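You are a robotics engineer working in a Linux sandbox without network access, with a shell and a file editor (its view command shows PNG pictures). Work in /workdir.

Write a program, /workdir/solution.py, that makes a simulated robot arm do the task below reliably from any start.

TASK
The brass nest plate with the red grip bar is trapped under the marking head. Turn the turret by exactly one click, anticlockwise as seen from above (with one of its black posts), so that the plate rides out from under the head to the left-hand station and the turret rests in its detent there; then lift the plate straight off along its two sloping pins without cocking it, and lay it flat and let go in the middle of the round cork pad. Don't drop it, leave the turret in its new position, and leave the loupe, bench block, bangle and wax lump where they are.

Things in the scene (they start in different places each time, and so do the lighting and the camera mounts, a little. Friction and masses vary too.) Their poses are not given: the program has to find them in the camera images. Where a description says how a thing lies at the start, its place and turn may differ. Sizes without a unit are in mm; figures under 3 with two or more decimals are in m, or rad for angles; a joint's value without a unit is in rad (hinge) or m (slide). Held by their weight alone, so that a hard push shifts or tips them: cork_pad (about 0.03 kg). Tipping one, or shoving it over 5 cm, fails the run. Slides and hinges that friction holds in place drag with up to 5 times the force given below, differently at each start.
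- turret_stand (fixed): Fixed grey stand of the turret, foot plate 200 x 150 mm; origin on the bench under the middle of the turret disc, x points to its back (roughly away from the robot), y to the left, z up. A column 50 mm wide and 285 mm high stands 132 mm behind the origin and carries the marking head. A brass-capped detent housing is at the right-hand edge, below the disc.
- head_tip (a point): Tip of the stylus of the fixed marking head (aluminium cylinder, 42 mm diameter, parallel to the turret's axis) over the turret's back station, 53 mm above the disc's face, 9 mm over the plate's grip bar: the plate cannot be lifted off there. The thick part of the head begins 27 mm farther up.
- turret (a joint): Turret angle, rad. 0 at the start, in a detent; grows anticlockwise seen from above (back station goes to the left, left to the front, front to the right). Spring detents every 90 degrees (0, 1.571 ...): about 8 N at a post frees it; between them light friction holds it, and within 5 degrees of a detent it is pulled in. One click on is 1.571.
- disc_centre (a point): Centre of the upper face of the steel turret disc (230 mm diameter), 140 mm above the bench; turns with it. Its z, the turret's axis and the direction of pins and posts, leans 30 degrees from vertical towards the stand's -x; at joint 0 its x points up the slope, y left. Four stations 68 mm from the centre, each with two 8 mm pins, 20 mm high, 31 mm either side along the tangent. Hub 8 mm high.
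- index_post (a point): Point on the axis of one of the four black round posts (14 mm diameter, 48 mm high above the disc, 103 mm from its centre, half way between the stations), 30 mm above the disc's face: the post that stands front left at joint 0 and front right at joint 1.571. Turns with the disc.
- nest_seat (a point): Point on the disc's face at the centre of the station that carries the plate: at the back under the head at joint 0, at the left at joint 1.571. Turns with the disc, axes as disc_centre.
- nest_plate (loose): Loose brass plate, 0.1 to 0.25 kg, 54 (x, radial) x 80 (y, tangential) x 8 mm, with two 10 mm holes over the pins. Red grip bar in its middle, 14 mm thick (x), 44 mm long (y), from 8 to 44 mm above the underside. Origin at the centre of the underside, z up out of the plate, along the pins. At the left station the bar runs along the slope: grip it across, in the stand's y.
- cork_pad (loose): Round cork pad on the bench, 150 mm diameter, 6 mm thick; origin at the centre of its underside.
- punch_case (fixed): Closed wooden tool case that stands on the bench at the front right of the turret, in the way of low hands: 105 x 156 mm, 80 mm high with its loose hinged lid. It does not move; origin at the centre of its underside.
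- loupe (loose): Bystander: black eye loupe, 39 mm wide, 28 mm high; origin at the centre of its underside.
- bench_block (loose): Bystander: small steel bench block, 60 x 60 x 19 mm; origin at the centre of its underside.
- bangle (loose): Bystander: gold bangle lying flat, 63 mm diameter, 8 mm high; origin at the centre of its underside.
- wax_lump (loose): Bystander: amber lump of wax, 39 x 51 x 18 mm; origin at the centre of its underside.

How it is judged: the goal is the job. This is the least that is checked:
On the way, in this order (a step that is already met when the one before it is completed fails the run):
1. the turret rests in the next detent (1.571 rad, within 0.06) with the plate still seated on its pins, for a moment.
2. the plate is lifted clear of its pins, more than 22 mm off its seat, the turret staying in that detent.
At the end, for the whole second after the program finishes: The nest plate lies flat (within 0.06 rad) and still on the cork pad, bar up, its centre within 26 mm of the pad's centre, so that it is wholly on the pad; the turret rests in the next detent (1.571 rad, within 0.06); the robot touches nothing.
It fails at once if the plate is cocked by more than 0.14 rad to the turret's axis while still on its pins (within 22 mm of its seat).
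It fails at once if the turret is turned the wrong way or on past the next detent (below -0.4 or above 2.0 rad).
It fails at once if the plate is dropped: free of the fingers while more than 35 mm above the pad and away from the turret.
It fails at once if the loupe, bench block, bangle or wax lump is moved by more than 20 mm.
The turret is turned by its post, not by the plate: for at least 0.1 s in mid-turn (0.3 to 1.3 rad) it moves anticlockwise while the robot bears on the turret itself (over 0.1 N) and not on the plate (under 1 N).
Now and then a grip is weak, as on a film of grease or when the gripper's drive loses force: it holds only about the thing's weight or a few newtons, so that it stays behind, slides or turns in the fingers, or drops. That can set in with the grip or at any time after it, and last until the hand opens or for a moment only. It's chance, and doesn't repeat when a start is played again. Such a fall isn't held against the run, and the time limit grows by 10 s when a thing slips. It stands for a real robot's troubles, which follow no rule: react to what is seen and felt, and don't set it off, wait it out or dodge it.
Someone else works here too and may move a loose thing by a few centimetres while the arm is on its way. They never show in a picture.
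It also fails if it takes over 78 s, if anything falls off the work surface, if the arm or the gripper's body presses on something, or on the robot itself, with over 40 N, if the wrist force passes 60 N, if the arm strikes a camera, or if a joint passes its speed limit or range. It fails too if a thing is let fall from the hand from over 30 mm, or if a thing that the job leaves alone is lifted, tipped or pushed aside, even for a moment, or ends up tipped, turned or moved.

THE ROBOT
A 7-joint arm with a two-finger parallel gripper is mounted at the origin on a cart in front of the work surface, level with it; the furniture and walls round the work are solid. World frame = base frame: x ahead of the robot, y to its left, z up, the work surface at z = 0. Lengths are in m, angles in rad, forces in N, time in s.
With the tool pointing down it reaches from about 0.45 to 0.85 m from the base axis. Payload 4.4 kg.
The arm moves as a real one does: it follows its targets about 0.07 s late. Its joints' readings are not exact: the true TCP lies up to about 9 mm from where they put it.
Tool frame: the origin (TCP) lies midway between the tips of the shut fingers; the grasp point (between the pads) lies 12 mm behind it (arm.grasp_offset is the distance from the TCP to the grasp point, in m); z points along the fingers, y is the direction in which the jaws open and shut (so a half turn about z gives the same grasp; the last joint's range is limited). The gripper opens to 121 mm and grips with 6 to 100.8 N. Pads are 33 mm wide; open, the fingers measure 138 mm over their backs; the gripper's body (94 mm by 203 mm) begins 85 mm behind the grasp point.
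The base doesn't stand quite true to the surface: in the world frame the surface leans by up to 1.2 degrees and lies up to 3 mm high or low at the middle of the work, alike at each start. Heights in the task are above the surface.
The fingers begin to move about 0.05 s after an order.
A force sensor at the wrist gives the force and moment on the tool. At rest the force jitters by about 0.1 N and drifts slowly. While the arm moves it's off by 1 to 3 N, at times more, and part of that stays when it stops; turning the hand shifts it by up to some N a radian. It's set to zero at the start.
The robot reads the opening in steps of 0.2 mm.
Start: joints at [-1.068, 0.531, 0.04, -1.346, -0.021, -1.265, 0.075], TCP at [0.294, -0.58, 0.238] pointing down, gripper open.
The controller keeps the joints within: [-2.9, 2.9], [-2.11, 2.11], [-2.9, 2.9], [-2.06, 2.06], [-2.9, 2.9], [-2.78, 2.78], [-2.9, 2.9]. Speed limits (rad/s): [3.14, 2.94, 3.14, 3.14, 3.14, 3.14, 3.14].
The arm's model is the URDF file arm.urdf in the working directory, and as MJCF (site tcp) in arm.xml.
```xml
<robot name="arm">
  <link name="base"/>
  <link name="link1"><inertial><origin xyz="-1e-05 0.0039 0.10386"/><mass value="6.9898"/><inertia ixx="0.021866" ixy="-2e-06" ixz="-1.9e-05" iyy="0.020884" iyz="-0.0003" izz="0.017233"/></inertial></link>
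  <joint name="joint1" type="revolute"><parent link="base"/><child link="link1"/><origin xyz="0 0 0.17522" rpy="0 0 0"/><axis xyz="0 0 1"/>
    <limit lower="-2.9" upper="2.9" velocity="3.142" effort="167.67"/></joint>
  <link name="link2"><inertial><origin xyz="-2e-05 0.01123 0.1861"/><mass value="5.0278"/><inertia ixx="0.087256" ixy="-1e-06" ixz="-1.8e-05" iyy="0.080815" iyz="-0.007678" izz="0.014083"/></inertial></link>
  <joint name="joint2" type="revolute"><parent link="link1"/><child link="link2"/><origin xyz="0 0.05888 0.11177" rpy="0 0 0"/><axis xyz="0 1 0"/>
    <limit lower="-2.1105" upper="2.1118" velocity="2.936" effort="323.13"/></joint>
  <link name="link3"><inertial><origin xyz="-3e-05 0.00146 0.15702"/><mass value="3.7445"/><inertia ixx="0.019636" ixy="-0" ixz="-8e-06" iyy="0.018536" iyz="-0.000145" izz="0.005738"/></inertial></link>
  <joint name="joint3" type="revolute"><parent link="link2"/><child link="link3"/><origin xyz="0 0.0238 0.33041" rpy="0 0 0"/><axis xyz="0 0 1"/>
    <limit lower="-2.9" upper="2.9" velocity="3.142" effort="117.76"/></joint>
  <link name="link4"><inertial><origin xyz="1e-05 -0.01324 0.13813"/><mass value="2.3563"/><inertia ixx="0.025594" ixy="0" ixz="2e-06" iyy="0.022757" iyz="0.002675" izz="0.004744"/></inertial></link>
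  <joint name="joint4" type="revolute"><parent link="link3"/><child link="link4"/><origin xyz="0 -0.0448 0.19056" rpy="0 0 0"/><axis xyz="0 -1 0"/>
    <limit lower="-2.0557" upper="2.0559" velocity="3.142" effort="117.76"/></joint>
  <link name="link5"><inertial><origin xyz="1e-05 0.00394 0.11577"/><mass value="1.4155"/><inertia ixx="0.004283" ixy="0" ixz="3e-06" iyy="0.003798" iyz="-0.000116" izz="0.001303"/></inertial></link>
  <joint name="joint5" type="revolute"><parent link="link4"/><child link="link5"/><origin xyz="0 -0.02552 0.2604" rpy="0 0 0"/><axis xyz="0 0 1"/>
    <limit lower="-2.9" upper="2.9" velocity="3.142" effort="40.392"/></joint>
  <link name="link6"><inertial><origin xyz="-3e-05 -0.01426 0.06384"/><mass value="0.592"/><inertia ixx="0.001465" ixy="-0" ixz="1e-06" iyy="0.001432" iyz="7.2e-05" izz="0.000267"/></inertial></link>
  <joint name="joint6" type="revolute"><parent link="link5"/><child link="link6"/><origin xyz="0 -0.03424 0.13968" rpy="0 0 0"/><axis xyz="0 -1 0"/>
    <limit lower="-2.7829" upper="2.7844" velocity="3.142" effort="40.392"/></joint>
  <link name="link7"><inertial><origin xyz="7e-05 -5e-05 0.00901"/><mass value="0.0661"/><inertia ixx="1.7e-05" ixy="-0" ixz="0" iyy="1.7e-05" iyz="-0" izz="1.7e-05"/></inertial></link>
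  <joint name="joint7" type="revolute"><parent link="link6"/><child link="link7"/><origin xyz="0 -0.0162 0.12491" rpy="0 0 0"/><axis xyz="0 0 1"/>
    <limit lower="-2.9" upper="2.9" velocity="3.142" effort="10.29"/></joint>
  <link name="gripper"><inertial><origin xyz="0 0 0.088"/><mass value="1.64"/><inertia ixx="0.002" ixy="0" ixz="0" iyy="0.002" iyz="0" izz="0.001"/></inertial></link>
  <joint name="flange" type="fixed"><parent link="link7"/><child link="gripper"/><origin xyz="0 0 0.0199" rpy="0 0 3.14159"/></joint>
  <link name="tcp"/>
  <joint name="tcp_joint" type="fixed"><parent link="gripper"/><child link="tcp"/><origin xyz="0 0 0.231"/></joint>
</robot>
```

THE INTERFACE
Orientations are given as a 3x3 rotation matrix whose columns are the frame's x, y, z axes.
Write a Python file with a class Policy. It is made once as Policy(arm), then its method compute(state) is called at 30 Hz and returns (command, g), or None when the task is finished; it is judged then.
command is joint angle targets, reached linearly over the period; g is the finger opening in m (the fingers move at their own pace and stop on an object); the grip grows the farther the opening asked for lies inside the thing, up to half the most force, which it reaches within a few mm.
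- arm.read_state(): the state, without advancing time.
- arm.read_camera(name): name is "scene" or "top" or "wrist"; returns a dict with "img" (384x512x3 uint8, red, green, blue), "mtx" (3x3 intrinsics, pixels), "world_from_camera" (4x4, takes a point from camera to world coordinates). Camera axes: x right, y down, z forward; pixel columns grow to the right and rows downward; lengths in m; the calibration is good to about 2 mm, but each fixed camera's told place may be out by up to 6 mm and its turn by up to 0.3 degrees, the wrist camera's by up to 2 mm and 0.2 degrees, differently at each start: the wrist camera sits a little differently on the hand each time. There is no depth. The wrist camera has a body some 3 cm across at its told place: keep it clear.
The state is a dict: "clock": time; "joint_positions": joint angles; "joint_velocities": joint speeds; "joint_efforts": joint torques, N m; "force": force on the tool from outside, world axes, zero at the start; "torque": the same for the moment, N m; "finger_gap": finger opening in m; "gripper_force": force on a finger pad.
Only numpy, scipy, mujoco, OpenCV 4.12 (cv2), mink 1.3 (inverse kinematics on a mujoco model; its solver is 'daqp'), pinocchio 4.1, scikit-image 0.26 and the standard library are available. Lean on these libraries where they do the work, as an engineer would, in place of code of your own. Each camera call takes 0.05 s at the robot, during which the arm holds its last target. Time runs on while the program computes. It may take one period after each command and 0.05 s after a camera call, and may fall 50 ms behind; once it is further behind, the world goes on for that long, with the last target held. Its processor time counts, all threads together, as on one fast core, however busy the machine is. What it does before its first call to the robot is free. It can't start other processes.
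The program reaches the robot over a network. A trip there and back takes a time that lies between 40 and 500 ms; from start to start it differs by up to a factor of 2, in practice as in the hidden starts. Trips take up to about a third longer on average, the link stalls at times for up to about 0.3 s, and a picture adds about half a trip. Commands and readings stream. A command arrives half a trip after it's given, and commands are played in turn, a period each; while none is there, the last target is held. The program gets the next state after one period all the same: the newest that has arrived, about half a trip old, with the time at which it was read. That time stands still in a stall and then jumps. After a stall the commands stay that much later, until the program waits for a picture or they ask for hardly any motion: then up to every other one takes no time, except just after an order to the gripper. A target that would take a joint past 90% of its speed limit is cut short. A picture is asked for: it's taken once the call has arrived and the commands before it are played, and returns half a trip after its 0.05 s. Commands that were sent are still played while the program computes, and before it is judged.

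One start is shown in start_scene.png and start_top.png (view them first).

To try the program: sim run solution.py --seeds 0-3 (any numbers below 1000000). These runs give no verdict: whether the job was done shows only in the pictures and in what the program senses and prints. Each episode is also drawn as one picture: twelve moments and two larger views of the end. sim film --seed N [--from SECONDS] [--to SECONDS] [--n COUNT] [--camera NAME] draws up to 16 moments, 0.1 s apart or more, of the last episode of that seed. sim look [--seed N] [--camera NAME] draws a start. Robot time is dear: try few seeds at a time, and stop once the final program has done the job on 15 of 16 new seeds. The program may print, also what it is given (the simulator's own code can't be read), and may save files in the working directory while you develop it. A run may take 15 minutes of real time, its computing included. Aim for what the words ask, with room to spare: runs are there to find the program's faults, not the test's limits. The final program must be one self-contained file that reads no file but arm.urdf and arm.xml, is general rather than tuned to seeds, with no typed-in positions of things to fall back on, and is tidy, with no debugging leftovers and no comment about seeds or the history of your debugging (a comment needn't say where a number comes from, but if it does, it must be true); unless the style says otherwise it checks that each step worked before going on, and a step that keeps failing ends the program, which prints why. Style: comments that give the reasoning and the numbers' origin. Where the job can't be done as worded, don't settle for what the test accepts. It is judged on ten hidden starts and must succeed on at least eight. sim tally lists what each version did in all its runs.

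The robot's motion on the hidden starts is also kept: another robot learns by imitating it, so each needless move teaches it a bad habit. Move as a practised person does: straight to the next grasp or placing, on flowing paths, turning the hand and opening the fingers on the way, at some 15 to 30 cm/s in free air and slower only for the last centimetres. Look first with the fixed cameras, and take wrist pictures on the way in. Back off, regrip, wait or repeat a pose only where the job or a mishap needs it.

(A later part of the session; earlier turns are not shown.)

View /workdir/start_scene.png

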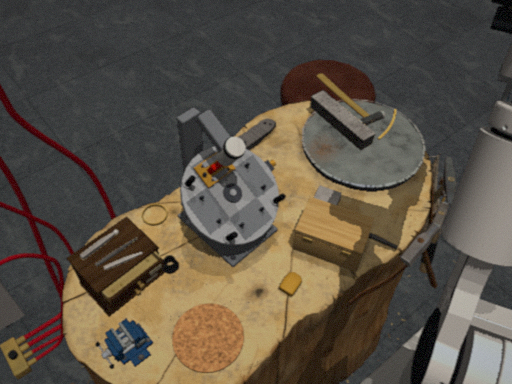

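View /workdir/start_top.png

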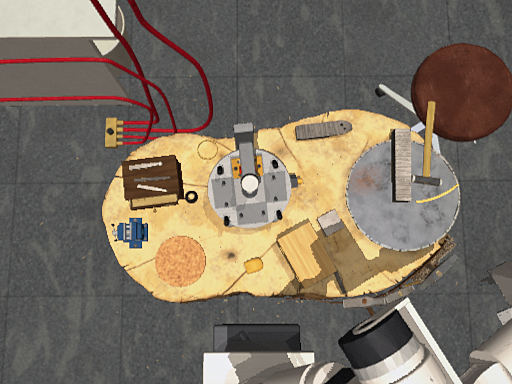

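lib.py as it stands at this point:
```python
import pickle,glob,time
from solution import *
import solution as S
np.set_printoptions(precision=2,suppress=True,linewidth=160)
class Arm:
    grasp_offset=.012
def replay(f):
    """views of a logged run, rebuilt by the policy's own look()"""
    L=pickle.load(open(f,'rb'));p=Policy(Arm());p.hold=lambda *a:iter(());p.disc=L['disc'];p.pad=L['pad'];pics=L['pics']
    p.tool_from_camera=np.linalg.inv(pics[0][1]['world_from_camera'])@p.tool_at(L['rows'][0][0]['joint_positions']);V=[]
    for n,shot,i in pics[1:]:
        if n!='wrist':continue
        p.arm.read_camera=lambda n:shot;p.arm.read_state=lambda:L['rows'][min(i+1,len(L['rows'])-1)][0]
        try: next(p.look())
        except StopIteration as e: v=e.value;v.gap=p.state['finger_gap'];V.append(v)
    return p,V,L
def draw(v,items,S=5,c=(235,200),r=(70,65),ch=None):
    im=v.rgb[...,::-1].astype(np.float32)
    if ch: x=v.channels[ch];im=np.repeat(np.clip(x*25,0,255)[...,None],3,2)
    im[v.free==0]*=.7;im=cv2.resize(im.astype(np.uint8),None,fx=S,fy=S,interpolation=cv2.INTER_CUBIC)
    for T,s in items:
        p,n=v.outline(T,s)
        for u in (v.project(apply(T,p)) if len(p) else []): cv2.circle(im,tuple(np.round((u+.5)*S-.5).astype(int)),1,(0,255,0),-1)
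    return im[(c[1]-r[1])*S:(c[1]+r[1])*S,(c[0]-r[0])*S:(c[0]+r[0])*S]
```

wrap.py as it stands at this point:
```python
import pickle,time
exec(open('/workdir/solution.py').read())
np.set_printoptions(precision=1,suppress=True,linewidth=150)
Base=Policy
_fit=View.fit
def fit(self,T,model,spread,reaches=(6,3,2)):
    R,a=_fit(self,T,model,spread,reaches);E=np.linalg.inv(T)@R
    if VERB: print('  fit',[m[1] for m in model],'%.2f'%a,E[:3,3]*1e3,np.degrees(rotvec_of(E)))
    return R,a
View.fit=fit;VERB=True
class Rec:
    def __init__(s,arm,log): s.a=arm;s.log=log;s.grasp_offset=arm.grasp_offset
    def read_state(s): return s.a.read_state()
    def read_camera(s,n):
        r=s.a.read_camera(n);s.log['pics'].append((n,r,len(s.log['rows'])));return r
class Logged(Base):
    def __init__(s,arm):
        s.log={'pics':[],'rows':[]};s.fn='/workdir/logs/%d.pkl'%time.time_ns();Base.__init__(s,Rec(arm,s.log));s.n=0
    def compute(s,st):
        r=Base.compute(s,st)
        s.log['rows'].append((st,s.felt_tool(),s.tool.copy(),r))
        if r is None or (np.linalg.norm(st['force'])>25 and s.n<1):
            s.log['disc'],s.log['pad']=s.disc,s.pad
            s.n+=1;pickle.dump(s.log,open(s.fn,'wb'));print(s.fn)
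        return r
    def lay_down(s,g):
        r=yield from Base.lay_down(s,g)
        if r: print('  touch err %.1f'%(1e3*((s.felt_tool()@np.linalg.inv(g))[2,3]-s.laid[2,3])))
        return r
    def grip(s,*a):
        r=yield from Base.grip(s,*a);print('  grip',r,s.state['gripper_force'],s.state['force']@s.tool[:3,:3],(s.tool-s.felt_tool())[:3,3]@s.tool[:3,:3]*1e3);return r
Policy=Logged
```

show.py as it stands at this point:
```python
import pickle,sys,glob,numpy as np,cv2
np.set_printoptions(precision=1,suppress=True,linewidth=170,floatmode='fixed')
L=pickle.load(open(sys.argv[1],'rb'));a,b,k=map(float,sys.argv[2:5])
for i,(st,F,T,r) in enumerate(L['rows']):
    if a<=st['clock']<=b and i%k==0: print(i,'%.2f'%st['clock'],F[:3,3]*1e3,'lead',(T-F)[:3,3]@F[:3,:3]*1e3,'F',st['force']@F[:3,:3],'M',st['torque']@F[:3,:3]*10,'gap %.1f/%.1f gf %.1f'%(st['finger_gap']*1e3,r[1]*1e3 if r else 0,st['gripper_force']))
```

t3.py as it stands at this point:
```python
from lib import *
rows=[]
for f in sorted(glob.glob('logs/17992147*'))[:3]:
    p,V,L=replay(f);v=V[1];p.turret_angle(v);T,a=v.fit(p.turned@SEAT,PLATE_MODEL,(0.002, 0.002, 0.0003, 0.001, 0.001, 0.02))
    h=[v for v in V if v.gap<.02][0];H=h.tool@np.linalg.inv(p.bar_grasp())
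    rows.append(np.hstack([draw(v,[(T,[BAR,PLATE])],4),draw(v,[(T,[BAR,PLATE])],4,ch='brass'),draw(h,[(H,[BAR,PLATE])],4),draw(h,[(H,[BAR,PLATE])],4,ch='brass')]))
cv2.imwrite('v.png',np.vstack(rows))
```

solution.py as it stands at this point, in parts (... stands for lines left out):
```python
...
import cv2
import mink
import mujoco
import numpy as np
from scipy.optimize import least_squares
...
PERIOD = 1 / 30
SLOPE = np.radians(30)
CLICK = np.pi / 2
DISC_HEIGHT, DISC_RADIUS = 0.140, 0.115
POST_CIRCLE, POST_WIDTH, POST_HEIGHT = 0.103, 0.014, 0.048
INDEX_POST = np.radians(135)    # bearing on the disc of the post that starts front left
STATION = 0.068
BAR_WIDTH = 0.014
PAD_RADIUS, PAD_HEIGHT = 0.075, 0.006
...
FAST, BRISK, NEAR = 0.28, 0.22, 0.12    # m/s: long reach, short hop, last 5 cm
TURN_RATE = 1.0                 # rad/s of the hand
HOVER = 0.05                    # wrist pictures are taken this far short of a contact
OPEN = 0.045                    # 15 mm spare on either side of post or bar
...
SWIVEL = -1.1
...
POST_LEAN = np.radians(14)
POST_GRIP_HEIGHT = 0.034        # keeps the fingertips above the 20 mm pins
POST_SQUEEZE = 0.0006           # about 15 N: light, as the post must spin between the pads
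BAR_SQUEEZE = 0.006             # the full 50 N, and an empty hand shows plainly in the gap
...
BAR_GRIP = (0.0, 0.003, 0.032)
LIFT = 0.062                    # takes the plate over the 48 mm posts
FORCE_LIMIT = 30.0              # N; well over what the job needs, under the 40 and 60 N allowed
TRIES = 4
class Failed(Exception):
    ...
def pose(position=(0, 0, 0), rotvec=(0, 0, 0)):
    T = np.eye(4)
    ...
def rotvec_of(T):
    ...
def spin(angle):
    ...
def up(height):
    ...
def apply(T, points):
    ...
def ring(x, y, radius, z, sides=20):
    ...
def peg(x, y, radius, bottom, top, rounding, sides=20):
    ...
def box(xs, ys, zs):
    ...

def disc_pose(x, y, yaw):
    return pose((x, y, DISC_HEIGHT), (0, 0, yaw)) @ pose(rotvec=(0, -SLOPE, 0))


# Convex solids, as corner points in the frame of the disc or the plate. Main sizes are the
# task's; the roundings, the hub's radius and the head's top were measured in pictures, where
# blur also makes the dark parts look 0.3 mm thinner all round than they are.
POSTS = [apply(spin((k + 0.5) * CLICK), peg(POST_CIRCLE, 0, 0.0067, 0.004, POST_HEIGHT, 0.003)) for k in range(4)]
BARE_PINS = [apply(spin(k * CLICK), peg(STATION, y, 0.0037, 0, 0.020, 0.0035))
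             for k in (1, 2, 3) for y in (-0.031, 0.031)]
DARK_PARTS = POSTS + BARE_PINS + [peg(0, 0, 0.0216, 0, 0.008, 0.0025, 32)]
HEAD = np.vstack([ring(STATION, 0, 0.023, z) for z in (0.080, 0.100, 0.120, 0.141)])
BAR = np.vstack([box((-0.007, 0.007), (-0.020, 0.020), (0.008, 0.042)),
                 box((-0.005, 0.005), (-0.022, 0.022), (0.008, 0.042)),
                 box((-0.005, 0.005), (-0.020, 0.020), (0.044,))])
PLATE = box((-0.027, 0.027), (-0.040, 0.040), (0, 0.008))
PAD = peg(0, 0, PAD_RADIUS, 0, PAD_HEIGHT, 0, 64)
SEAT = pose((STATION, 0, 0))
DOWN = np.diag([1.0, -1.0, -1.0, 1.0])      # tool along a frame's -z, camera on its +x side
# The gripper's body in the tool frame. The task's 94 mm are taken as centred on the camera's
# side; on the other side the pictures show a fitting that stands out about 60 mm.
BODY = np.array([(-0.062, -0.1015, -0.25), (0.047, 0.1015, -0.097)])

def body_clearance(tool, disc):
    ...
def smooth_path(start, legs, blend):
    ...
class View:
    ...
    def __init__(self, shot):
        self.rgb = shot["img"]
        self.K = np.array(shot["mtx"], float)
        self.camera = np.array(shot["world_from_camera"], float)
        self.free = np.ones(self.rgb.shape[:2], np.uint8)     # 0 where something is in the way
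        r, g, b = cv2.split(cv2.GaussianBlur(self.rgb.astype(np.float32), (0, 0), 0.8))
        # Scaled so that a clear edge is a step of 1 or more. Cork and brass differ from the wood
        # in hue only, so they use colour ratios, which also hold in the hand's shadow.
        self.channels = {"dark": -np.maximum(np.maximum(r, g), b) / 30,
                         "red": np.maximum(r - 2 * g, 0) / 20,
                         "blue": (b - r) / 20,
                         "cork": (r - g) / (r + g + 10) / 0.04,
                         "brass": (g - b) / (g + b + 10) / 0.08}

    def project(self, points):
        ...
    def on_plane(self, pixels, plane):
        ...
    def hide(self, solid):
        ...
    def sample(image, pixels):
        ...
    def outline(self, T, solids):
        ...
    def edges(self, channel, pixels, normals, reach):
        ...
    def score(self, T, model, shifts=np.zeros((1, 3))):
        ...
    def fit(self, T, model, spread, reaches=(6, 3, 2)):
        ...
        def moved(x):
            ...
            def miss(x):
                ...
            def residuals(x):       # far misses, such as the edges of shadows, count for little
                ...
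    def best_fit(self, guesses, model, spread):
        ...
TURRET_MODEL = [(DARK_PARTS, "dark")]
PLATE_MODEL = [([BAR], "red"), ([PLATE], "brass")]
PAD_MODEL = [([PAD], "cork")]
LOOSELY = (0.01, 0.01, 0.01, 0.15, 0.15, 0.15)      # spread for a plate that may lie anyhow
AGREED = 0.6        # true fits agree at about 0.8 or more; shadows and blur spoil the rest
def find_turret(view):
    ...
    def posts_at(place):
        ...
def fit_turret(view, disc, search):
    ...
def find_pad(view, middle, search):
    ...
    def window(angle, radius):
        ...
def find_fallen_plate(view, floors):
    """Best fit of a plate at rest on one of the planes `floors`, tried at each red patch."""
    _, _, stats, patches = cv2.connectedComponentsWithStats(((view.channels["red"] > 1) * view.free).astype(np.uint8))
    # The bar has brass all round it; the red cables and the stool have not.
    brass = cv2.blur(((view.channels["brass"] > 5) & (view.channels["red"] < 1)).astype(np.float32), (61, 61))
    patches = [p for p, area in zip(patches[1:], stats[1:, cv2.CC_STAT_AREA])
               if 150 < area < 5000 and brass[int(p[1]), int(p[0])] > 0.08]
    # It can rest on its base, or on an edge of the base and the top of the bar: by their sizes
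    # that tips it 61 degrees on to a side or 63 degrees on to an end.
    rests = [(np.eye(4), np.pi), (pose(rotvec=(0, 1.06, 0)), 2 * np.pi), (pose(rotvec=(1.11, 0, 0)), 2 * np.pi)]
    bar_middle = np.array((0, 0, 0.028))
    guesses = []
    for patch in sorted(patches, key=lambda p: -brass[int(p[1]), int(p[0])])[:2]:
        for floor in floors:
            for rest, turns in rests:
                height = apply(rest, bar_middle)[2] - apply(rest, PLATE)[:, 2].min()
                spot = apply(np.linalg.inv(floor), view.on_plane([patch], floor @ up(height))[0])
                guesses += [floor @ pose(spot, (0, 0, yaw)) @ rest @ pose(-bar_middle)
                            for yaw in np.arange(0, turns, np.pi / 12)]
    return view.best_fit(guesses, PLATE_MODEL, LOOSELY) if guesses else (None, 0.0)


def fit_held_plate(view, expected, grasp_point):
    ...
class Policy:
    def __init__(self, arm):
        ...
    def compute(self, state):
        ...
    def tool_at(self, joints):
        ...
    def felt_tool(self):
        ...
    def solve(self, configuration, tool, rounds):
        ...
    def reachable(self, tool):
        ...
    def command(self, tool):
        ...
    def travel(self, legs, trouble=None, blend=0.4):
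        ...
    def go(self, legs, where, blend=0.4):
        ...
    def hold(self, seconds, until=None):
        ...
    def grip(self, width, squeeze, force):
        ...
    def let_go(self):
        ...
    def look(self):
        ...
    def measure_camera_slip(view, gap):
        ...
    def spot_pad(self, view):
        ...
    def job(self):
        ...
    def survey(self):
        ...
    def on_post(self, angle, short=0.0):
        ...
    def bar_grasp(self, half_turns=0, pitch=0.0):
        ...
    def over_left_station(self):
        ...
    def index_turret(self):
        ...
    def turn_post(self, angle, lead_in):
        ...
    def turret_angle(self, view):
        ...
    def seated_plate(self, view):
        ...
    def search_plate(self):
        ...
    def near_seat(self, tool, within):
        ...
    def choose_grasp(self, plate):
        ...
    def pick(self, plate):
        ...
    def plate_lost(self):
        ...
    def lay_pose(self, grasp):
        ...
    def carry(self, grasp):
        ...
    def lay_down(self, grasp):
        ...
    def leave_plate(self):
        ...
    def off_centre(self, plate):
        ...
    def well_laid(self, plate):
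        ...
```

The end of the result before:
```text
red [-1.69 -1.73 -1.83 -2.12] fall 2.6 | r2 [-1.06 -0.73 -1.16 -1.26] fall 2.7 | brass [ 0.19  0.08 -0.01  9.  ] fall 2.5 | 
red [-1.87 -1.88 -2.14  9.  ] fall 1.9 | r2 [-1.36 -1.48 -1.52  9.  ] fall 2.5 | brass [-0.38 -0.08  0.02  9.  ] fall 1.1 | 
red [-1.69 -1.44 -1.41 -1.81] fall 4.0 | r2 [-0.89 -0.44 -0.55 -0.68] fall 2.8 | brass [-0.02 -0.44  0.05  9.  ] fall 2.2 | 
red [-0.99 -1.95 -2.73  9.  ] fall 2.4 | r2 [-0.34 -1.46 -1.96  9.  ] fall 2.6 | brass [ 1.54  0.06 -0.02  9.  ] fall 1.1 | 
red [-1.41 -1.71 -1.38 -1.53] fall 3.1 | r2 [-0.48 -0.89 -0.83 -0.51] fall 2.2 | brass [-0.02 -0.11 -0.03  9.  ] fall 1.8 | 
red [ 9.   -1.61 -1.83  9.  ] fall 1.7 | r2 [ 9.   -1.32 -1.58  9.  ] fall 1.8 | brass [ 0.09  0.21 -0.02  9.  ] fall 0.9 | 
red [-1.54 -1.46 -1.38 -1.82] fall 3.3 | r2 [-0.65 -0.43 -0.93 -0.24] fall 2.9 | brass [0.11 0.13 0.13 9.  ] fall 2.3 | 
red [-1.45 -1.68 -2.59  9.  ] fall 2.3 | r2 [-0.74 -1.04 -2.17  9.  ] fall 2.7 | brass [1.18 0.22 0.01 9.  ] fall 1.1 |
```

```bash
cd /workdir; python3 - <<'E'
s=open('solution.py').read()
s=s.replace('''        # Scaled so that a clear edge is a step of 1 or more. Cork and brass differ from the wood
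        # in hue only, so they use colour ratios, which also hold in the hand's shadow.
''','''        # Scaled so that a clear edge is a step of 1 or more. The coloured things use colour
        # ratios, which hold in the hand's shadow too. As sampled in pictures, `warmth` is about
        # 0.1 on wood, 0.17 on brass, 0.22 on cork and over 0.6 on the bar, where it is capped so
        # that the bar's own shading makes no edges.
        warmth = (r - g) / (r + g + 10)
''')
s=s.replace('np.maximum(r - 2 * g, 0) / 20','np.minimum(warmth, 0.55) / 0.1').replace('"cork": (r - g) / (r + g + 10) / 0.04','"cork": warmth / 0.04')
s=s.replace('''BAR = np.vstack([box((-0.007, 0.007), (-0.020, 0.020), (0.008, 0.042)),
                 box((-0.005, 0.005), (-0.022, 0.022), (0.008, 0.042)),
                 box((-0.005, 0.005), (-0.020, 0.020), (0.044,))])''','''BAR = np.vstack([box((-0.0065, 0.0065), (-0.0195, 0.0195), (0.008, 0.042)),
                 box((-0.0045, 0.0045), (-0.0213, 0.0213), (0.008, 0.042)),
                 box((-0.0045, 0.0045), (-0.0195, 0.0195), (0.0435,))])''')
s=s.replace("look 0.3 mm thinner all round than they are.","look 0.3 mm, and the red bar 0.5 to 0.7 mm, thinner all round.")
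s=s.replace('''    _, _, stats, patches = cv2.connectedComponentsWithStats(((view.channels["red"] > 1) * view.free).astype(np.uint8))''','''    red = view.channels["red"] > 4.8
    _, _, stats, patches = cv2.connectedComponentsWithStats(red * view.free)''').replace('(view.channels["red"] < 1)','~red')
open('solution.py','w').write(s)
E
cat > t5.py <<'E'
from lib import *
def rel(A,B): E=np.linalg.inv(A)@B;return '%s %s'%(E[:3,3]*1e3,np.degrees(rotvec_of(E)))
for f in sorted(glob.glob('logs/17992147*')):
    p,V,L=replay(f);v=V[1];t=time.time();print('angle',p.turret_angle(v),time.time()-t)
    T,a=v.fit(p.turned@SEAT,PLATE_MODEL,(0.002, 0.002, 0.0003, 0.001, 0.001, 0.02));print(' seat',a,rel(p.turned@SEAT,T))
    for k,w in enumerate(V[1:]):
        t=time.time()
        if w.gap<.02:
            H=w.tool@np.linalg.inv(p.bar_grasp());T,ok=fit_held_plate(w,H,BAR_GRIP);print(' held',ok,rel(H,T),'%.2f'%(time.time()-t));continue
        T,a=find_fallen_plate(w,(p.pad@up(.003),p.disc@up(.005)))
        print(' ',k,'%.2f %.2fs'%(a,time.time()-t),None if T is None else 'seat '+rel(p.turned@SEAT,T) if T[2,3]>.07 else 'pad '+rel(p.pad@up(.006),T))
E
python3 t5.py
```

```text
angle 1.5691111739185317 0.015994548797607422
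 seat 0.9833333333333333 [-0.11  1.36  0.02] [ 0.  -0.  -0.1]
  0 1.00 0.08s seat [-0.15  1.37  0.86] [ 0.63 -0.04 -0.06]
  1 1.00 0.08s seat [-0.1   1.31  0.69] [ 0.44 -0.03 -0.09]
  2 1.00 0.08s seat [-0.04  1.31  0.51] [ 0.37 -0.14 -0.17]
  3 0.93 0.08s seat [-1.13  2.05 -3.32] [-0.36 -0.15 -0.36]
  4 0.42 0.09s pad [ 139.01 -149.55   35.42] [ 59.22 -26.93 -24.05]
 held True [-0.28  0.43 -0.68] [-0.01  0.    0.07] 0.01
  6 0.95 0.09s pad [2.49 1.58 3.01] [ 0.   -1.97 74.77]
  7 0.86 0.08s pad [3.95 0.9  6.93] [-2.1  -2.9  74.68]
  8 0.87 0.07s pad [3.39 1.13 5.44] [-0.21 -0.43 75.16]
  9 1.00 0.08s pad [2.24 1.54 4.64] [ 2.    0.26 75.05]
  10 0.98 0.08s pad [2.68 1.94 3.36] [ 0.08 -1.53 74.91]
  11 0.86 0.07s pad [3.39 1.07 5.7 ] [-0.19 -0.31 75.15]
  12 1.00 0.07s pad [2.2  1.6  4.15] [ 1.68 -0.01 74.98]
  13 0.96 0.08s pad [2.69 1.95 3.21] [ 0.12 -1.54 74.88]
  14 0.88 0.07s pad [3.37 1.15 5.29] [-0.2  -0.49 75.16]
  15 1.00 0.08s pad [2.26 1.55 4.93] [ 2.02  0.17 75.09]
angle 1.5718633543827756 0.013237476348876953
 seat 1.0 [-0.    1.2  -0.02] [-0.    0.    0.17]
  0 1.00 0.08s seat [ 0.02  1.26 -0.72] [-0.47  0.05  0.11]
  1 1.00 0.08s seat [-0.08  1.26  0.02] [-0.2   0.06  0.22]
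  2 1.00 0.07s seat [-0.05  1.25  0.02] [-0.15  0.02  0.25]
 held True [-0.4  -0.66  3.2 ] [-0.02  0.    0.05] 0.01
  4 0.94 0.08s pad [3.08 3.03 4.34] [ 0.53 -1.48 88.93]
  5 0.96 0.08s pad [2.97 3.22 4.13] [ 0.36 -1.39 88.94]
  6 0.98 0.07s pad [1.87 4.97 4.34] [ 1.61 -0.41 89.2 ]
  7 0.00 0.00s None
  8 1.00 0.08s pad [2.03 4.07 3.2 ] [ 0.5  -1.26 88.85]
  9 0.00 0.00s None
  10 0.00 0.00s None
  11 0.00 0.00s None
 held True [-0.52  0.12  0.8 ] [-0.02  0.01 -0.02] 0.01
  13 0.95 0.08s pad [1.72 2.07 3.85] [ 0.83 -0.98 87.89]
angle 1.5697226078923618 0.013020992279052734
 seat 1.0 [-0.13  1.32  0.01] [-0.    0.01  0.01]
  0 1.00 0.08s seat [-0.16  1.29 -0.27] [-0.53  0.22 -0.03]
  1 1.00 0.08s seat [-0.17  1.25 -0.4 ] [-0.64  0.29  0.05]
 held True [-0.07  0.31  0.61] [-0.01  0.01  0.08] 0.01
  3 1.00 0.08s pad [ 0.94  1.34 -1.17] [  0.65  -0.59 100.3 ]
angle 1.569117422186235 0.011997699737548828
 seat 1.0 [-0.3   1.02  0.09] [-0.    0.01 -0.01]
  0 1.00 0.08s seat [-0.46  0.97  1.6 ] [0.08 0.28 0.05]
  1 1.00 0.08s seat [-0.49  0.89  1.93] [ 0.06  0.27 -0.02]
  2 1.00 0.08s seat [-0.53  0.89  2.04] [0.08 0.28 0.03]
  3 0.00 0.00s None
  4 0.00 0.00s None
  5 1.00 0.07s seat [0.14 1.09 0.29] [-1.31  0.25 -0.09]
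 held True [-0.42 -0.53  2.86] [-0.03 -0.    0.06] 0.01
  7 0.93 0.09s pad [2.3  1.13 6.43] [ 0.11 -1.61 73.44]
  8 0.99 0.10s pad [2.32 2.   5.69] [ 1.41 -1.66 73.07]
  9 1.00 0.09s pad [1.55 1.23 7.1 ] [ 2.11 -0.18 73.54]
  10 1.00 0.08s pad [1.81 1.87 6.12] [ 0.54 -1.22 73.33]
  11 0.00 0.00s None
  12 0.00 0.00s None
  13 0.00 0.00s None
```

```bash
cd /workdir; python3 - <<'E'
s=open('solution.py').read()
s=s.replace("PAD = peg(0, 0, PAD_RADIUS, 0,","PAD = peg(0, 0, PAD_RADIUS - 0.001, 0,").replace("look 0.3 mm, and the red bar 0.5 to 0.7 mm, thinner all round.","look 0.3 mm, the red bar 0.6 mm and the pad 1 mm thinner all round.")
open('solution.py','w').write(s)
E
sim run wrap.py --seeds 4-11
```

```text
seed 4: ran (17.31 s)
  peaks (forces smoothed over 0.04 s; joint_speed as a share of its limit): {'wrist_N': 19.83, 'joint_speed': 0.41}
  printed:
      fit ['dark'] 0.98 [0.8 1.1 2.6] [1.  0.4 0.5]
      grip True 1.852283924818039 [0.4 4.7 0.5] [-0.1 -0.2  0.1]
      fit ['dark', 'red'] 0.77 [-0.5 -0.4 -0.4] [-0.  -0.1 -0.1]
      fit ['red', 'brass'] 1.00 [-0.1  1.6 -0. ] [-0.  -0.   0.1]
      grip True 50.39651334285736 [0.1 0.7 2.1] [-0.3 -0.3  0.1]
      fit ['red', 'brass'] 0.93 [-0.1 -0.4  1.4] [-0.  -0.   0.1]
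      fit ['cork'] 0.99 [-2.1  1.7  2.8] [ 0. -0. -0.]
      touch err -0.9
      fit ['red', 'brass'] 0.98 [ 1.1 -0.2  0. ] [-0.1 -1.3 -0.2]
      fit ['cork'] 1.00 [-3.   0.1  0. ] [ 0. -0. -0.]
    Done: the plate lies 1 mm from the pad's centre.
    /workdir/logs/1799214865226529991.pkl
seed 5: ran (17.14 s)
  peaks (forces smoothed over 0.04 s; joint_speed as a share of its limit): {'wrist_N': 15.61, 'joint_speed': 0.35}
  printed:
      fit ['dark'] 0.98 [0.8 0.2 4.1] [ 0.4  0.3 -0.6]
      grip True 2.3702457547187805 [0.3 5.  1.1] [-0.2 -0.3  0.1]
      fit ['dark', 'red'] 0.77 [-0.6 -0.2 -0.6] [-0.  -0.1 -0.1]
      fit ['red', 'brass'] 0.97 [-0.2  0.9  0.1] [-0.   0.  -0.2]
      grip True 50.4644501209259 [-2.1  0.9 -1.6] [-0.4 -0.4  0.2]
      fit ['red', 'brass'] 1.00 [0.  0.2 1.7] [-0. -0. -0.]
      fit ['cork'] 0.93 [ 3.4 -0.2  1.8] [0. 0. 0.]
      touch err -1.7
      fit ['red', 'brass'] 0.98 [ 0.9 -0.4 -0.9] [-0.7 -1.2 -0.2]
      fit ['cork'] 0.94 [ 3.1  0.  -0.1] [ 0.  0. -0.]
    Done: the plate lies 1 mm from the pad's centre.
    /workdir/logs/1799214865214081562.pkl
seed 6: ran (16.76 s)
  peaks (forces smoothed over 0.04 s; joint_speed as a share of its limit): {'wrist_N': 18.85, 'joint_speed': 0.44}
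  printed:
      fit ['dark'] 1.00 [2.  1.8 5.3] [ 0.7  0.3 -0. ]
      grip True 1.6592374071478844 [-1.1  3.5 -0.8] [-0.3 -0.2  0.4]
      fit ['dark', 'red'] 0.78 [-0.5  0.4 -0.1] [-0.1 -0.1 -0.2]
      fit ['red', 'brass'] 1.00 [-0.   1.6 -0. ] [-0.  -0.   0.1]
      grip True 50.3976434469223 [-0.3  0.2  0.9] [-0.4 -0.4  0.2]
      fit ['red', 'brass'] 1.00 [-0.3 -0.1  1.4] [-0.  -0.   0.1]
      fit ['cork'] 1.00 [ 1.6 -0.6  2.6] [0. 0. 0.]
      touch err -0.6
      fit ['red', 'brass'] 1.00 [ 1.  -0.5  0.3] [-0.4 -1.1 -0.3]
      fit ['cork'] 1.00 [3.  0.  0.1] [ 0.  0. -0.]
    Done: the plate lies 1 mm from the pad's centre.
    /workdir/logs/1799214865211046940.pkl
seed 7: ran (16.51 s)
  peaks (forces smoothed over 0.04 s; joint_speed as a share of its limit): {'wrist_N': 16.8, 'joint_speed': 0.44}
  printed:
      fit ['dark'] 0.97 [2.1 1.6 4.1] [0.8 0.5 0.3]
      grip True 1.764167994260788 [-0.1  3.7 -1.2] [-0.3 -0.3  0.3]
      fit ['dark', 'red'] 0.80 [-0.8  0.2 -0.3] [-0.  -0.1 -0.2]
      fit ['red', 'brass'] 0.98 [-0.1  1.2  0. ] [-0.  -0.   0.1]
      grip True 50.38953244686127 [-0.5  0.   0.3] [-0.4 -0.4  0.2]
      fit ['red', 'brass'] 1.00 [-0.2  4.1 -1.5] [0.  0.  0.1]
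      fit ['cork'] 1.00 [ 2.3 -1.4  2.4] [0. 0. 0.]
      touch err 4.7
      fit ['red', 'brass'] 1.00 [ 0.8 -1.   1.8] [ 0.8 -0.8 -0.1]
      fit ['cork'] 1.00 [ 0.1  0.2 -0.1] [0. 0. 0.]
    Done: the plate lies 1 mm from the pad's centre.
    /workdir/logs/1799214865310859761.pkl
seed 8: ran (17.2 s)
  peaks (forces smoothed over 0.04 s; joint_speed as a share of its limit): {'wrist_N': 15.97, 'joint_speed': 0.39}; upsets: ['cork_pad was moved 16 mm at 12.1 s']
  printed:
      fit ['dark'] 0.99 [1.5 0.5 4.9] [0.7 0.2 0.2]
      grip True 1.033017709851265 [0.6 1.6 0.3] [-0.3 -0.1  0.4]
      fit ['dark', 'red'] 0.80 [-0.7  0.2 -0.6] [-0.  -0.1 -0.2]
      fit ['red', 'brass'] 0.97 [-0.2  1.2  0.1] [-0.   0.   0.1]
      grip True 50.464067459106445 [ 0.8 -0.5 -0.8] [-0.2 -0.5  0.2]
      fit ['red', 'brass'] 1.00 [-0.  -0.1  1.2] [ 0.   0.  -0.1]
      fit ['cork'] 1.00 [ 1.6 -2.4  2.9] [0. 0. 0.]
      touch err -1.7
      fit ['red', 'brass'] 1.00 [ 0.6 -0.4 -1.4] [-0.4 -0.7 -0.1]
      fit ['cork'] 0.99 [ 0.1  0.1 -0.5] [0. 0. 0.]
    Done: the plate lies 1 mm from the pad's centre.
    /workdir/logs/1799214889721427711.pkl
seed 9: ran (17.12 s)
  peaks (forces smoothed over 0.04 s; joint_speed as a share of its limit): {'wrist_N': 20.3, 'joint_speed': 0.47}; upsets: ['cork_pad was moved 22 mm at 4.4 s']
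  printed:
      fit ['dark'] 0.98 [2.  1.6 5.2] [1.  0.  0.7]
      grip True 1.2050333619117737 [-0.9  2.5  0.1] [-0.2 -0.4  0.1]
      fit ['dark', 'red'] 0.83 [-0.8  0.1 -0.6] [-0.  -0.1 -0.1]
      fit ['red', 'brass'] 1.00 [-0.3  0.9  0. ] [-0. -0.  0.]
      grip True 50.39864659309387 [-1.  0.  0.] [-0.1 -0.5  0.3]
      fit ['red', 'brass'] 1.00 [ 0.   1.  -1.2] [ 0. -0. -0.]
      fit ['cork'] 0.90 [-1.5 -2.2  1.5] [0. 0. 0.]
      touch err 1.6
      fit ['red', 'brass'] 0.99 [ 0.7 -0.9 -1.3] [-0.3 -1.3  0.1]
      fit ['cork'] 0.90 [-0.1  0.   0.6] [-0.  0. -0.]
    Done: the plate lies 1 mm from the pad's centre.
    /workdir/logs/1799214890071647361.pkl
seed 10: ran (17.32 s)
  peaks (forces smoothed over 0.04 s; joint_speed as a share of its limit): {'wrist_N': 20.24, 'joint_speed': 0.38}
  printed:
      fit ['dark'] 0.97 [1.5 0.1 2.4] [0.7 0.2 0.2]
      grip True 1.7888438701629639 [0.  3.8 1.5] [-0.2 -0.5  0.2]
      fit ['dark', 'red'] 0.77 [-0.4 -0.3  0.1] [-0.1 -0.1 -0.2]
      fit ['red', 'brass'] 1.00 [-0.1  1.5  0. ] [-0.  0.  0.]
      grip True 50.39961755275726 [0.5 0.6 1.7] [-0.4 -0.4  0.2]
      fit ['red', 'brass'] 1.00 [0.  0.1 0.7] [-0.   0.   0.1]
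      fit ['cork'] 1.00 [-1.9 -0.8  3. ] [ 0. -0. -0.]
      touch err -0.8
      fit ['red', 'brass'] 1.00 [ 0.8 -0.5 -0.8] [-0.1 -1.  -0.2]
      fit ['cork'] 1.00 [3.  0.  0.2] [0. 0. 0.]
    Done: the plate lies 1 mm from the pad's centre.
    /workdir/logs/1799214890571058489.pkl
seed 11: ran (17.02 s)
  peaks (forces smoothed over 0.04 s; joint_speed as a share of its limit): {'wrist_N': 18.26, 'joint_speed': 0.42}
  printed:
      fit ['dark'] 0.97 [0.4 1.1 3.5] [0.6 0.3 0. ]
      grip True 7.427132874727249 [-0.1  4.2  0.4] [-0.1 -0.2  0.1]
      fit ['dark', 'red'] 0.92 [-0.7  0.1 -1.2] [-0.  -0.1 -0.1]
      fit ['red', 'brass'] 1.00 [-0.2  1.   0. ] [-0.  0.  0.]
      grip True 50.39672076702118 [-0.6 -0.1  0.4] [-0.2 -0.2  0.1]
      fit ['red', 'brass'] 1.00 [-0.2 -0.2  2.2] [-0.  0. -0.]
      fit ['cork'] 1.00 [ 0.7 -1.1  3.1] [ 0. -0. -0.]
      touch err -1.3
      fit ['red', 'brass'] 1.00 [ 0.6 -0.2  0.3] [ 0.2 -0.5 -0.1]
      fit ['cork'] 1.00 [-0.2 -0.1  0.4] [-0.  0.  0.]
    Done: the plate lies 1 mm from the pad's centre.
    /workdir/logs/1799214891873849950.pkl
seed 4 drawn, picture: /workdir/pics/film_26_4.png
seed 5 drawn, picture: /workdir/pics/film_26_5.png
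seed 6 drawn, picture: /workdir/pics/film_26_6.png
seed 7 drawn, picture: /workdir/pics/film_26_7.png
seed 8 drawn, picture: /workdir/pics/film_26_8.png
seed 9 drawn, picture: /workdir/pics/film_26_9.png
seed 10 drawn, picture: /workdir/pics/film_26_10.png
seed 11 drawn, picture: /workdir/pics/film_26_11.png
8 run
```

```bash
cd /workdir; python3 show.py logs/1799214865310859761.pkl 9.3 16 2 | cut -c1-150; python3 - <<'E'
from lib import *
r=[]
for f in ('logs/1799214865310859761.pkl','logs/1799214890071647361.pkl','logs/1799214891873849950.pkl'):
    p,V,L=replay(f);h=V[2];H=h.tool@np.linalg.inv(p.bar_grasp());r.append(draw(h,[(H,[BAR,PLATE])],4))
    T,a=h.fit(H,PLATE_MODEL,(0.001,.004,.004,.1,.005,.01),(9,6,3,2));E=np.linalg.inv(H)@T;print(a,E[:3,3]*1e3,np.degrees(rotvec_of(E)))
cv2.imwrite('v.png',np.hstack(r))
E
```

View /workdir/v.png

```text
258 9.30 [585.3 113.6 205.1] lead [-0.3 -0.2 10.3] F [-0.3  0.1 -0.7] M [ 0.0 -8.3  0.2] gap 45.0/45.0 gf 0.0
260 9.36 [585.9 113.7 204.1] lead [-0.6  0.2 16.8] F [-0.5  0.0 -1.2] M [ 0.3 -8.3  0.2] gap 45.0/45.0 gf 0.0
262 9.43 [588.2 114.0 200.4] lead [-0.8  1.0 20.5] F [-0.8 -0.1 -1.3] M [ 0.4 -8.3  0.3] gap 45.0/45.0 gf 0.0
264 9.50 [591.4 113.5 194.6] lead [-1.0  1.2 21.8] F [-0.4  0.2 -1.0] M [ 0.3 -8.3  0.2] gap 45.0/45.0 gf 0.0
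266 9.56 [594.7 112.5 188.3] lead [-1.1  0.8 22.1] F [-0.1 -0.7 -0.5] M [ 0.4 -8.4  0.3] gap 45.0/45.0 gf 0.0
268 9.63 [599.1 110.9 180.0] lead [-1.2  0.1 18.0] F [-0.3 -0.3 -0.5] M [ 0.2 -8.3  0.2] gap 45.0/45.0 gf 0.0
270 9.70 [602.7 109.8 172.8] lead [-0.9 -0.4 12.5] F [-0.3 -0.2  0.0] M [ 0.4 -8.3  0.3] gap 45.0/45.0 gf 0.0
272 9.76 [605.4 108.8 167.2] lead [-0.7 -0.9  6.9] F [-0.5 -0.1  0.9] M [ 0.5 -8.3  0.1] gap 45.0/45.0 gf 0.0
274 9.83 [607.7 107.7 162.1] lead [-0.3 -1.7  1.3] F [-0.5 -0.0  1.0] M [ 0.1 -8.4  0.2] gap 45.0/8.0 gf 0.0
276 9.90 [608.5 107.4 160.2] lead [-0.1 -1.9 -0.7] F [-0.3  0.1  0.8] M [ 0.2 -8.5  0.2] gap 45.0/8.0 gf 0.0
278 9.96 [608.6 107.7 160.2] lead [-0.1 -1.5 -0.7] F [-0.2 -0.3 -0.2] M [ 0.8 -8.4  0.1] gap 45.0/8.0 gf 0.0
280 10.03 [608.7 108.0 160.7] lead [-0.4 -1.2 -0.3] F [-0.3  0.1 -0.3] M [ 0.3 -8.1  0.2] gap 39.4/8.0 gf 0.0
282 10.10 [608.7 108.3 161.0] lead [-0.5 -0.9  0.0] F [-0.3 -0.1 -0.3] M [ 0.4 -8.2  0.2] gap 29.8/8.0 gf 0.0
284 10.16 [608.7 108.6 161.2] lead [-0.5 -0.6  0.2] F [-0.4 -0.2 -0.2] M [ 0.3 -8.3  0.1] gap 20.3/8.0 gf 0.0
286 10.22 [608.6 108.8 161.2] lead [-0.4 -0.4  0.2] F [-0.5  0.0  0.3] M [-0.1 -8.0  0.2] gap 13.8/8.0 gf 50.4
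288 10.30 [608.6 109.0 161.2] lead [-0.3 -0.3 -0.1] F [0.2 0.2 1.7] M [-0.6 -7.0  0.2] gap 13.8/8.0 gf 50.4
290 10.36 [608.6 109.0 161.2] lead [-0.3 -0.2 -1.2] F [0.2 0.1 1.6] M [-0.5 -6.7  0.2] gap 13.8/8.0 gf 50.4
292 10.43 [608.6 109.1 161.2] lead [-0.3 -0.1 -3.5] F [0.6 0.3 1.9] M [-0.9 -5.8  0.1] gap 13.8/8.0 gf 50.4
294 10.49 [608.4 109.3 161.3] lead [-0.2  0.1 -6.6] F [1.5 0.5 2.9] M [-1.4 -3.2  0.2] gap 13.8/8.0 gf 50.4
296 10.57 [607.8 109.4 162.6] lead [-0.1  0.2 -9.1] F [1.2 0.8 2.7] M [-2.1 -4.8  0.3] gap 13.8/8.0 gf 50.4
298 10.63 [606.5 109.7 165.0] lead [ -0.1   0.4 -10.4] F [0.3 0.9 2.1] M [-1.8 -6.4  0.4] gap 13.8/8.0 gf 50.4
300 10.70 [604.6 110.0 168.2] lead [  0.0   0.4 -10.8] F [-0.3  0.3  2.1] M [-1.1 -7.2  0.2] gap 13.8/8.0 gf 50.4
302 10.77 [602.5 110.4 171.9] lead [  0.1   0.5 -11.5] F [-0.2  0.5  1.8] M [-0.9 -8.1  0.3] gap 13.8/8.0 gf 50.4
304 10.82 [600.5 110.8 175.1] lead [  0.3   0.6 -14.5] F [-1.2 -0.3  1.6] M [  0.3 -11.0   0.3] gap 13.8/8.0 gf 50.4
306 10.90 [597.8 111.2 179.3] lead [  0.5   0.5 -18.2] F [-1.4 -0.3  2.1] M [  0.4 -11.0   0.2] gap 13.8/8.0 gf 50.4
308 10.96 [595.4 111.4 183.2] lead [ -0.4  -0.3 -23.1] F [-1.5 -0.4  3.1] M [  0.2 -11.2   0.2] gap 13.8/8.0 gf 50.4
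310 11.03 [591.8 111.7 189.1] lead [ -3.8  -2.8 -24.7] F [-0.9 -0.5  3.0] M [  0.2 -11.0   0.2] gap 13.8/8.0 gf 50.4
312 11.08 [588.0 112.3 195.7] lead [-10.8  -7.4 -23.5] F [-1.7 -0.0  2.9] M [ -0.0 -11.2   0.1] gap 13.8/8.0 gf 50.4
314 11.17 [580.6 114.8 205.1] lead [-18.9 -12.5 -15.9] F [-1.3  0.9  1.1] M [-0.9 -9.8  0.0] gap 13.8/8.0 gf 37.8
316 11.22 [573.4 119.1 209.4] lead [-26.1 -16.8 -11.4] F [-1.4  1.4  0.1] M [-1.0 -8.8  0.2] gap 14.0/8.0 gf 17.0
318 11.30 [562.9 127.9 211.5] lead [-28.7 -17.6  -5.9] F [-1.4  0.9  1.1] M [-0.5 -8.8  0.2] gap 13.8/8.0 gf 50.4
320 11.37 [553.0 137.7 210.8] lead [-30.3 -17.2  -2.7] F [-1.7 -0.6  1.4] M [ 0.3 -7.9  0.1] gap 13.8/8.0 gf 50.4
322 11.37 [553.0 137.7 210.8] lead [-42.5 -24.6  -4.2] F [-1.7 -0.6  1.4] M [ 0.3 -7.9  0.1] gap 13.8/8.0 gf 50.4
324 11.37 [553.0 137.7 210.8] lead [-54.3 -31.5  -4.3] F [-1.7 -0.6  1.4] M [ 0.3 -7.9  0.1] gap 13.8/8.0 gf 50.4
326 11.37 [553.0 137.7 210.8] lead [-65.2 -37.0  -1.0] F [-1.7 -0.6  1.4] M [ 0.3 -7.9  0.1] gap 13.8/8.0 gf 50.4
328 11.62 [532.8 156.0 203.4] lead [-49.2 -26.6  14.1] F [-0.7  0.2  2.1] M [ 0.3 -5.2  0.0] gap 13.8/8.0 gf 50.4
330 11.70 [532.0 156.0 203.7] lead [-55.9 -29.7  26.1] F [2.4 1.5 2.4] M [-1.3  0.0 -0.0] gap 13.8/8.0 gf 50.4
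332 11.76 [524.6 160.7 203.4] lead [-53.4 -28.6  42.2] F [-1.2  3.1  1.4] M [-2.3 -4.4 -0.1] gap 13.8/8.0 gf 50.4
334 11.82 [514.4 170.8 201.7] lead [-44.3 -22.7  58.6] F [-1.1  0.1  1.4] M [ 1.0 -4.1  0.2] gap 13.8/8.0 gf 50.4
336 11.89 [506.6 179.3 197.5] lead [-36.5 -18.1  71.0] F [-0.8 -1.8  0.4] M [ 1.5 -1.8 -0.1] gap 13.8/8.0 gf 50.4
338 11.93 [503.1 182.8 194.2] lead [-35.1 -17.8  82.2] F [ 0.7 -0.9  0.3] M [ 1.5 -1.1  0.1] gap 13.8/8.0 gf 50.4
340 12.03 [494.7 190.3 179.4] lead [-25.6 -14.2  81.3] F [-0.6 -1.0  0.8] M [ 1.3 -0.7 -0.0] gap 13.8/8.0 gf 50.4
342 12.10 [489.7 194.2 165.1] lead [-21.8 -12.9  76.6] F [-0.1 -0.4  1.8] M [ 0.8 -0.1  0.0] gap 13.8/8.0 gf 50.4
344 12.17 [485.8 197.2 151.3] lead [-18.7 -11.5  68.1] F [-0.2 -0.2  2.2] M [ 0.5 -0.2  0.1] gap 13.8/8.0 gf 50.4
346 12.23 [482.0 200.4 137.4] lead [-14.9  -9.3  56.1] F [-0.2 -0.5  1.9] M [ 0.5 -0.2 -0.0] gap 13.8/8.0 gf 50.4
348 12.29 [479.0 203.3 125.3] lead [-11.4  -7.1  44.2] F [-0.2 -0.1  2.3] M [ 0.6 -0.2 -0.1] gap 13.8/8.0 gf 50.4
350 12.37 [475.2 206.8 109.8] lead [-7.1 -4.4 28.7] F [-0.6 -0.5  2.5] M [ 0.8 -0.2 -0.0] gap 13.8/8.0 gf 50.4
352 12.43 [468.7 212.7  81.4] lead [0.4 0.2 0.3] F [-0.5 -0.1  3.4] M [ 1.0 -0.3  0.0] gap 13.8/8.0 gf 50.4
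354 12.83 [468.7 212.9  81.5] lead [0.4 0.4 1.1] F [-0.2 -0.1  1.9] M [ 0.6 -0.2 -0.1] gap 13.8/8.0 gf 50.4
356 12.89 [468.7 212.9  81.5] lead [0.6 0.3 3.3] F [ 0.0 -0.2  1.9] M [ 0.7 -0.0 -0.1] gap 13.8/8.0 gf 50.4
358 12.95 [468.8 213.1  81.5] lead [0.9 0.3 7.8] F [-0.4 -0.2  1.9] M [ 0.5 -0.4 -0.0] gap 13.8/8.0 gf 50.4
360 13.03 [469.2 213.6  80.7] lead [ 1.1  0.6 13.7] F [-0.4 -0.2  1.0] M [ 0.5 -0.4 -0.0] gap 13.8/8.0 gf 50.4
362 13.09 [469.9 214.0  77.9] lead [ 1.1  0.9 18.7] F [-0.4 -0.2  0.5] M [ 0.9 -0.1 -0.1] gap 13.8/8.0 gf 50.4
364 13.16 [470.3 214.0  72.9] lead [ 1.2  0.6 21.1] F [-0.5  0.0  1.1] M [ 0.4 -0.3  0.1] gap 13.8/8.0 gf 50.4
366 13.23 [470.8 213.9  64.7] lead [ 1.2  0.3 18.7] F [-0.8 -0.4  1.7] M [ 0.7 -0.2 -0.0] gap 13.8/8.0 gf 50.4
368 13.29 [471.2 213.6  57.3] lead [ 1.1 -0.0 14.7] F [ 0.4 -0.1  2.4] M [ 0.7 -0.0 -0.1] gap 13.8/8.0 gf 50.4
370 13.37 [471.5 213.0  48.5] lead [ 0.8 -0.6  7.2] F [-0.0  0.5  2.8] M [ 0.6 -0.2 -0.0] gap 13.8/8.0 gf 50.4
372 13.43 [471.7 212.6  43.0] lead [ 0.5 -1.0  2.0] F [0.0 0.4 3.3] M [ 0.6 -0.1 -0.0] gap 13.8/8.0 gf 50.4
374 13.49 [471.8 212.4  40.5] lead [ 0.3 -1.1 -0.0] F [-0.1  0.1  3.0] M [ 0.6 -0.1  0.1] gap 13.8/8.0 gf 50.4
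376 13.56 [472.1 212.7  40.0] lead [ 0.2 -0.9  0.4] F [-0.2 -0.1  2.1] M [ 0.8 -0.1  0.0] gap 13.8/8.0 gf 50.4
378 13.63 [472.2 213.0  40.3] lead [ 0.1 -0.5  1.7] F [-0.4  0.3  1.8] M [ 0.3 -0.1 -0.1] gap 13.8/8.0 gf 50.4
380 13.70 [472.5 213.5  40.2] lead [-0.1  0.1  1.8] F [-0.3 -0.1  2.0] M [ 0.7 -0.1 -0.0] gap 13.8/8.0 gf 50.4
382 13.76 [472.6 213.9  39.8] lead [-0.2  0.5  1.8] F [-0.1  0.2  1.9] M [ 0.7 -0.1 -0.1] gap 13.8/8.0 gf 50.4
384 13.82 [472.6 214.0  39.2] lead [-0.1  0.5  1.8] F [-0.2 -0.0  2.1] M [ 0.8 -0.1 -0.0] gap 13.8/8.0 gf 50.4
386 13.90 [472.4 213.8  38.7] lead [0.0 0.4 1.8] F [-0.4  0.1  2.1] M [ 0.5 -0.1 -0.0] gap 13.8/8.0 gf 50.4
388 13.97 [472.4 213.8  38.2] lead [0.0 0.3 1.5] F [-1.4  0.1 -2.9] M [ 1.2 -1.6 -0.1] gap 13.8/45.0 gf 50.4
390 14.03 [472.5 213.7  38.0] lead [-0.1  0.2  1.3] F [ -4.4  -1.0 -10.2] M [ 4.0 -7.2 -0.7] gap 13.8/45.0 gf 50.4
392 14.10 [472.8 213.5  37.9] lead [-0.4  0.1  1.2] F [ -4.4  -0.9 -11.4] M [ 4.7 -7.1 -0.8] gap 13.8/45.0 gf 50.4
394 14.17 [473.0 213.3  37.6] lead [-0.6 -0.0  0.9] F [-0.3  0.3  0.2] M [ 0.3 -0.1 -0.1] gap 19.4/45.0 gf 0.0
396 14.23 [472.9 213.1  37.4] lead [-0.6 -0.3 -0.3] F [-0.3  0.1 -0.0] M [ 0.5 -0.1 -0.0] gap 29.0/45.0 gf 0.0
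398 14.29 [472.9 213.0  37.3] lead [-0.6 -0.4 -3.7] F [-0.3  0.1 -0.0] M [ 0.4 -0.1 -0.1] gap 38.2/45.0 gf 0.0
400 14.37 [472.9 213.0  37.3] lead [ -0.6  -0.4 -10.6] F [-0.4 -0.1  0.4] M [ 0.5 -0.2 -0.1] gap 43.6/45.0 gf 0.0
402 14.43 [472.6 212.4  38.1] lead [ -0.4  -1.0 -19.9] F [-0.7 -0.1  1.3] M [ 0.6 -0.4 -0.0] gap 44.8/45.0 gf 0.0
404 14.49 [472.2 211.5  41.2] lead [ -0.1  -1.9 -28.5] F [-0.8  0.5  2.1] M [ 0.4 -0.1 -0.0] gap 45.0/45.0 gf 0.0
406 14.57 [471.9 211.2  49.9] lead [ -0.0  -2.2 -30.9] F [-0.1 -0.3  1.9] M [ 0.4 -0.3 -0.0] gap 45.0/45.0 gf 0.0
408 14.62 [472.2 211.5  59.6] lead [ -0.2  -1.9 -29.7] F [-0.3 -0.3  1.3] M [ 0.4 -0.2 -0.1] gap 45.0/45.0 gf 0.0
410 14.70 [472.6 212.1  73.5] lead [ -0.4  -1.3 -20.9] F [-0.6 -0.1 -0.6] M [0.5 0.1 0.1] gap 45.0/45.0 gf 0.0
412 14.76 [472.9 212.6  83.5] lead [ -0.6  -0.8 -12.9] F [-0.1 -0.4 -1.1] M [ 0.4 -0.2 -0.1] gap 45.0/45.0 gf 0.0
414 14.83 [473.1 213.2  92.8] lead [-0.8 -0.1 -3.9] F [-0.1 -0.4 -1.3] M [ 0.4 -0.2 -0.0] gap 45.0/45.0 gf 0.0
416 14.89 [473.1 213.6  96.6] lead [-0.7  0.2 -0.1] F [-0.1 -0.2 -1.5] M [ 0.5 -0.1 -0.0] gap 45.0/45.0 gf 0.0
418 14.96 [472.9 213.6  97.6] lead [-0.5  0.2  0.9] F [ 0.2  0.1 -0.1] M [ 0.3 -0.0  0.0] gap 45.0/45.0 gf 0.0
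1.0 [-0.2   4.25 -1.39] [2.33 0.   0.18]
1.0 [ 0.02  1.02 -1.83] [ 0.12 -0.01 -0.02]
1.0 [-0.21 -0.18  1.81] [-0.25  0.02 -0.08]
```

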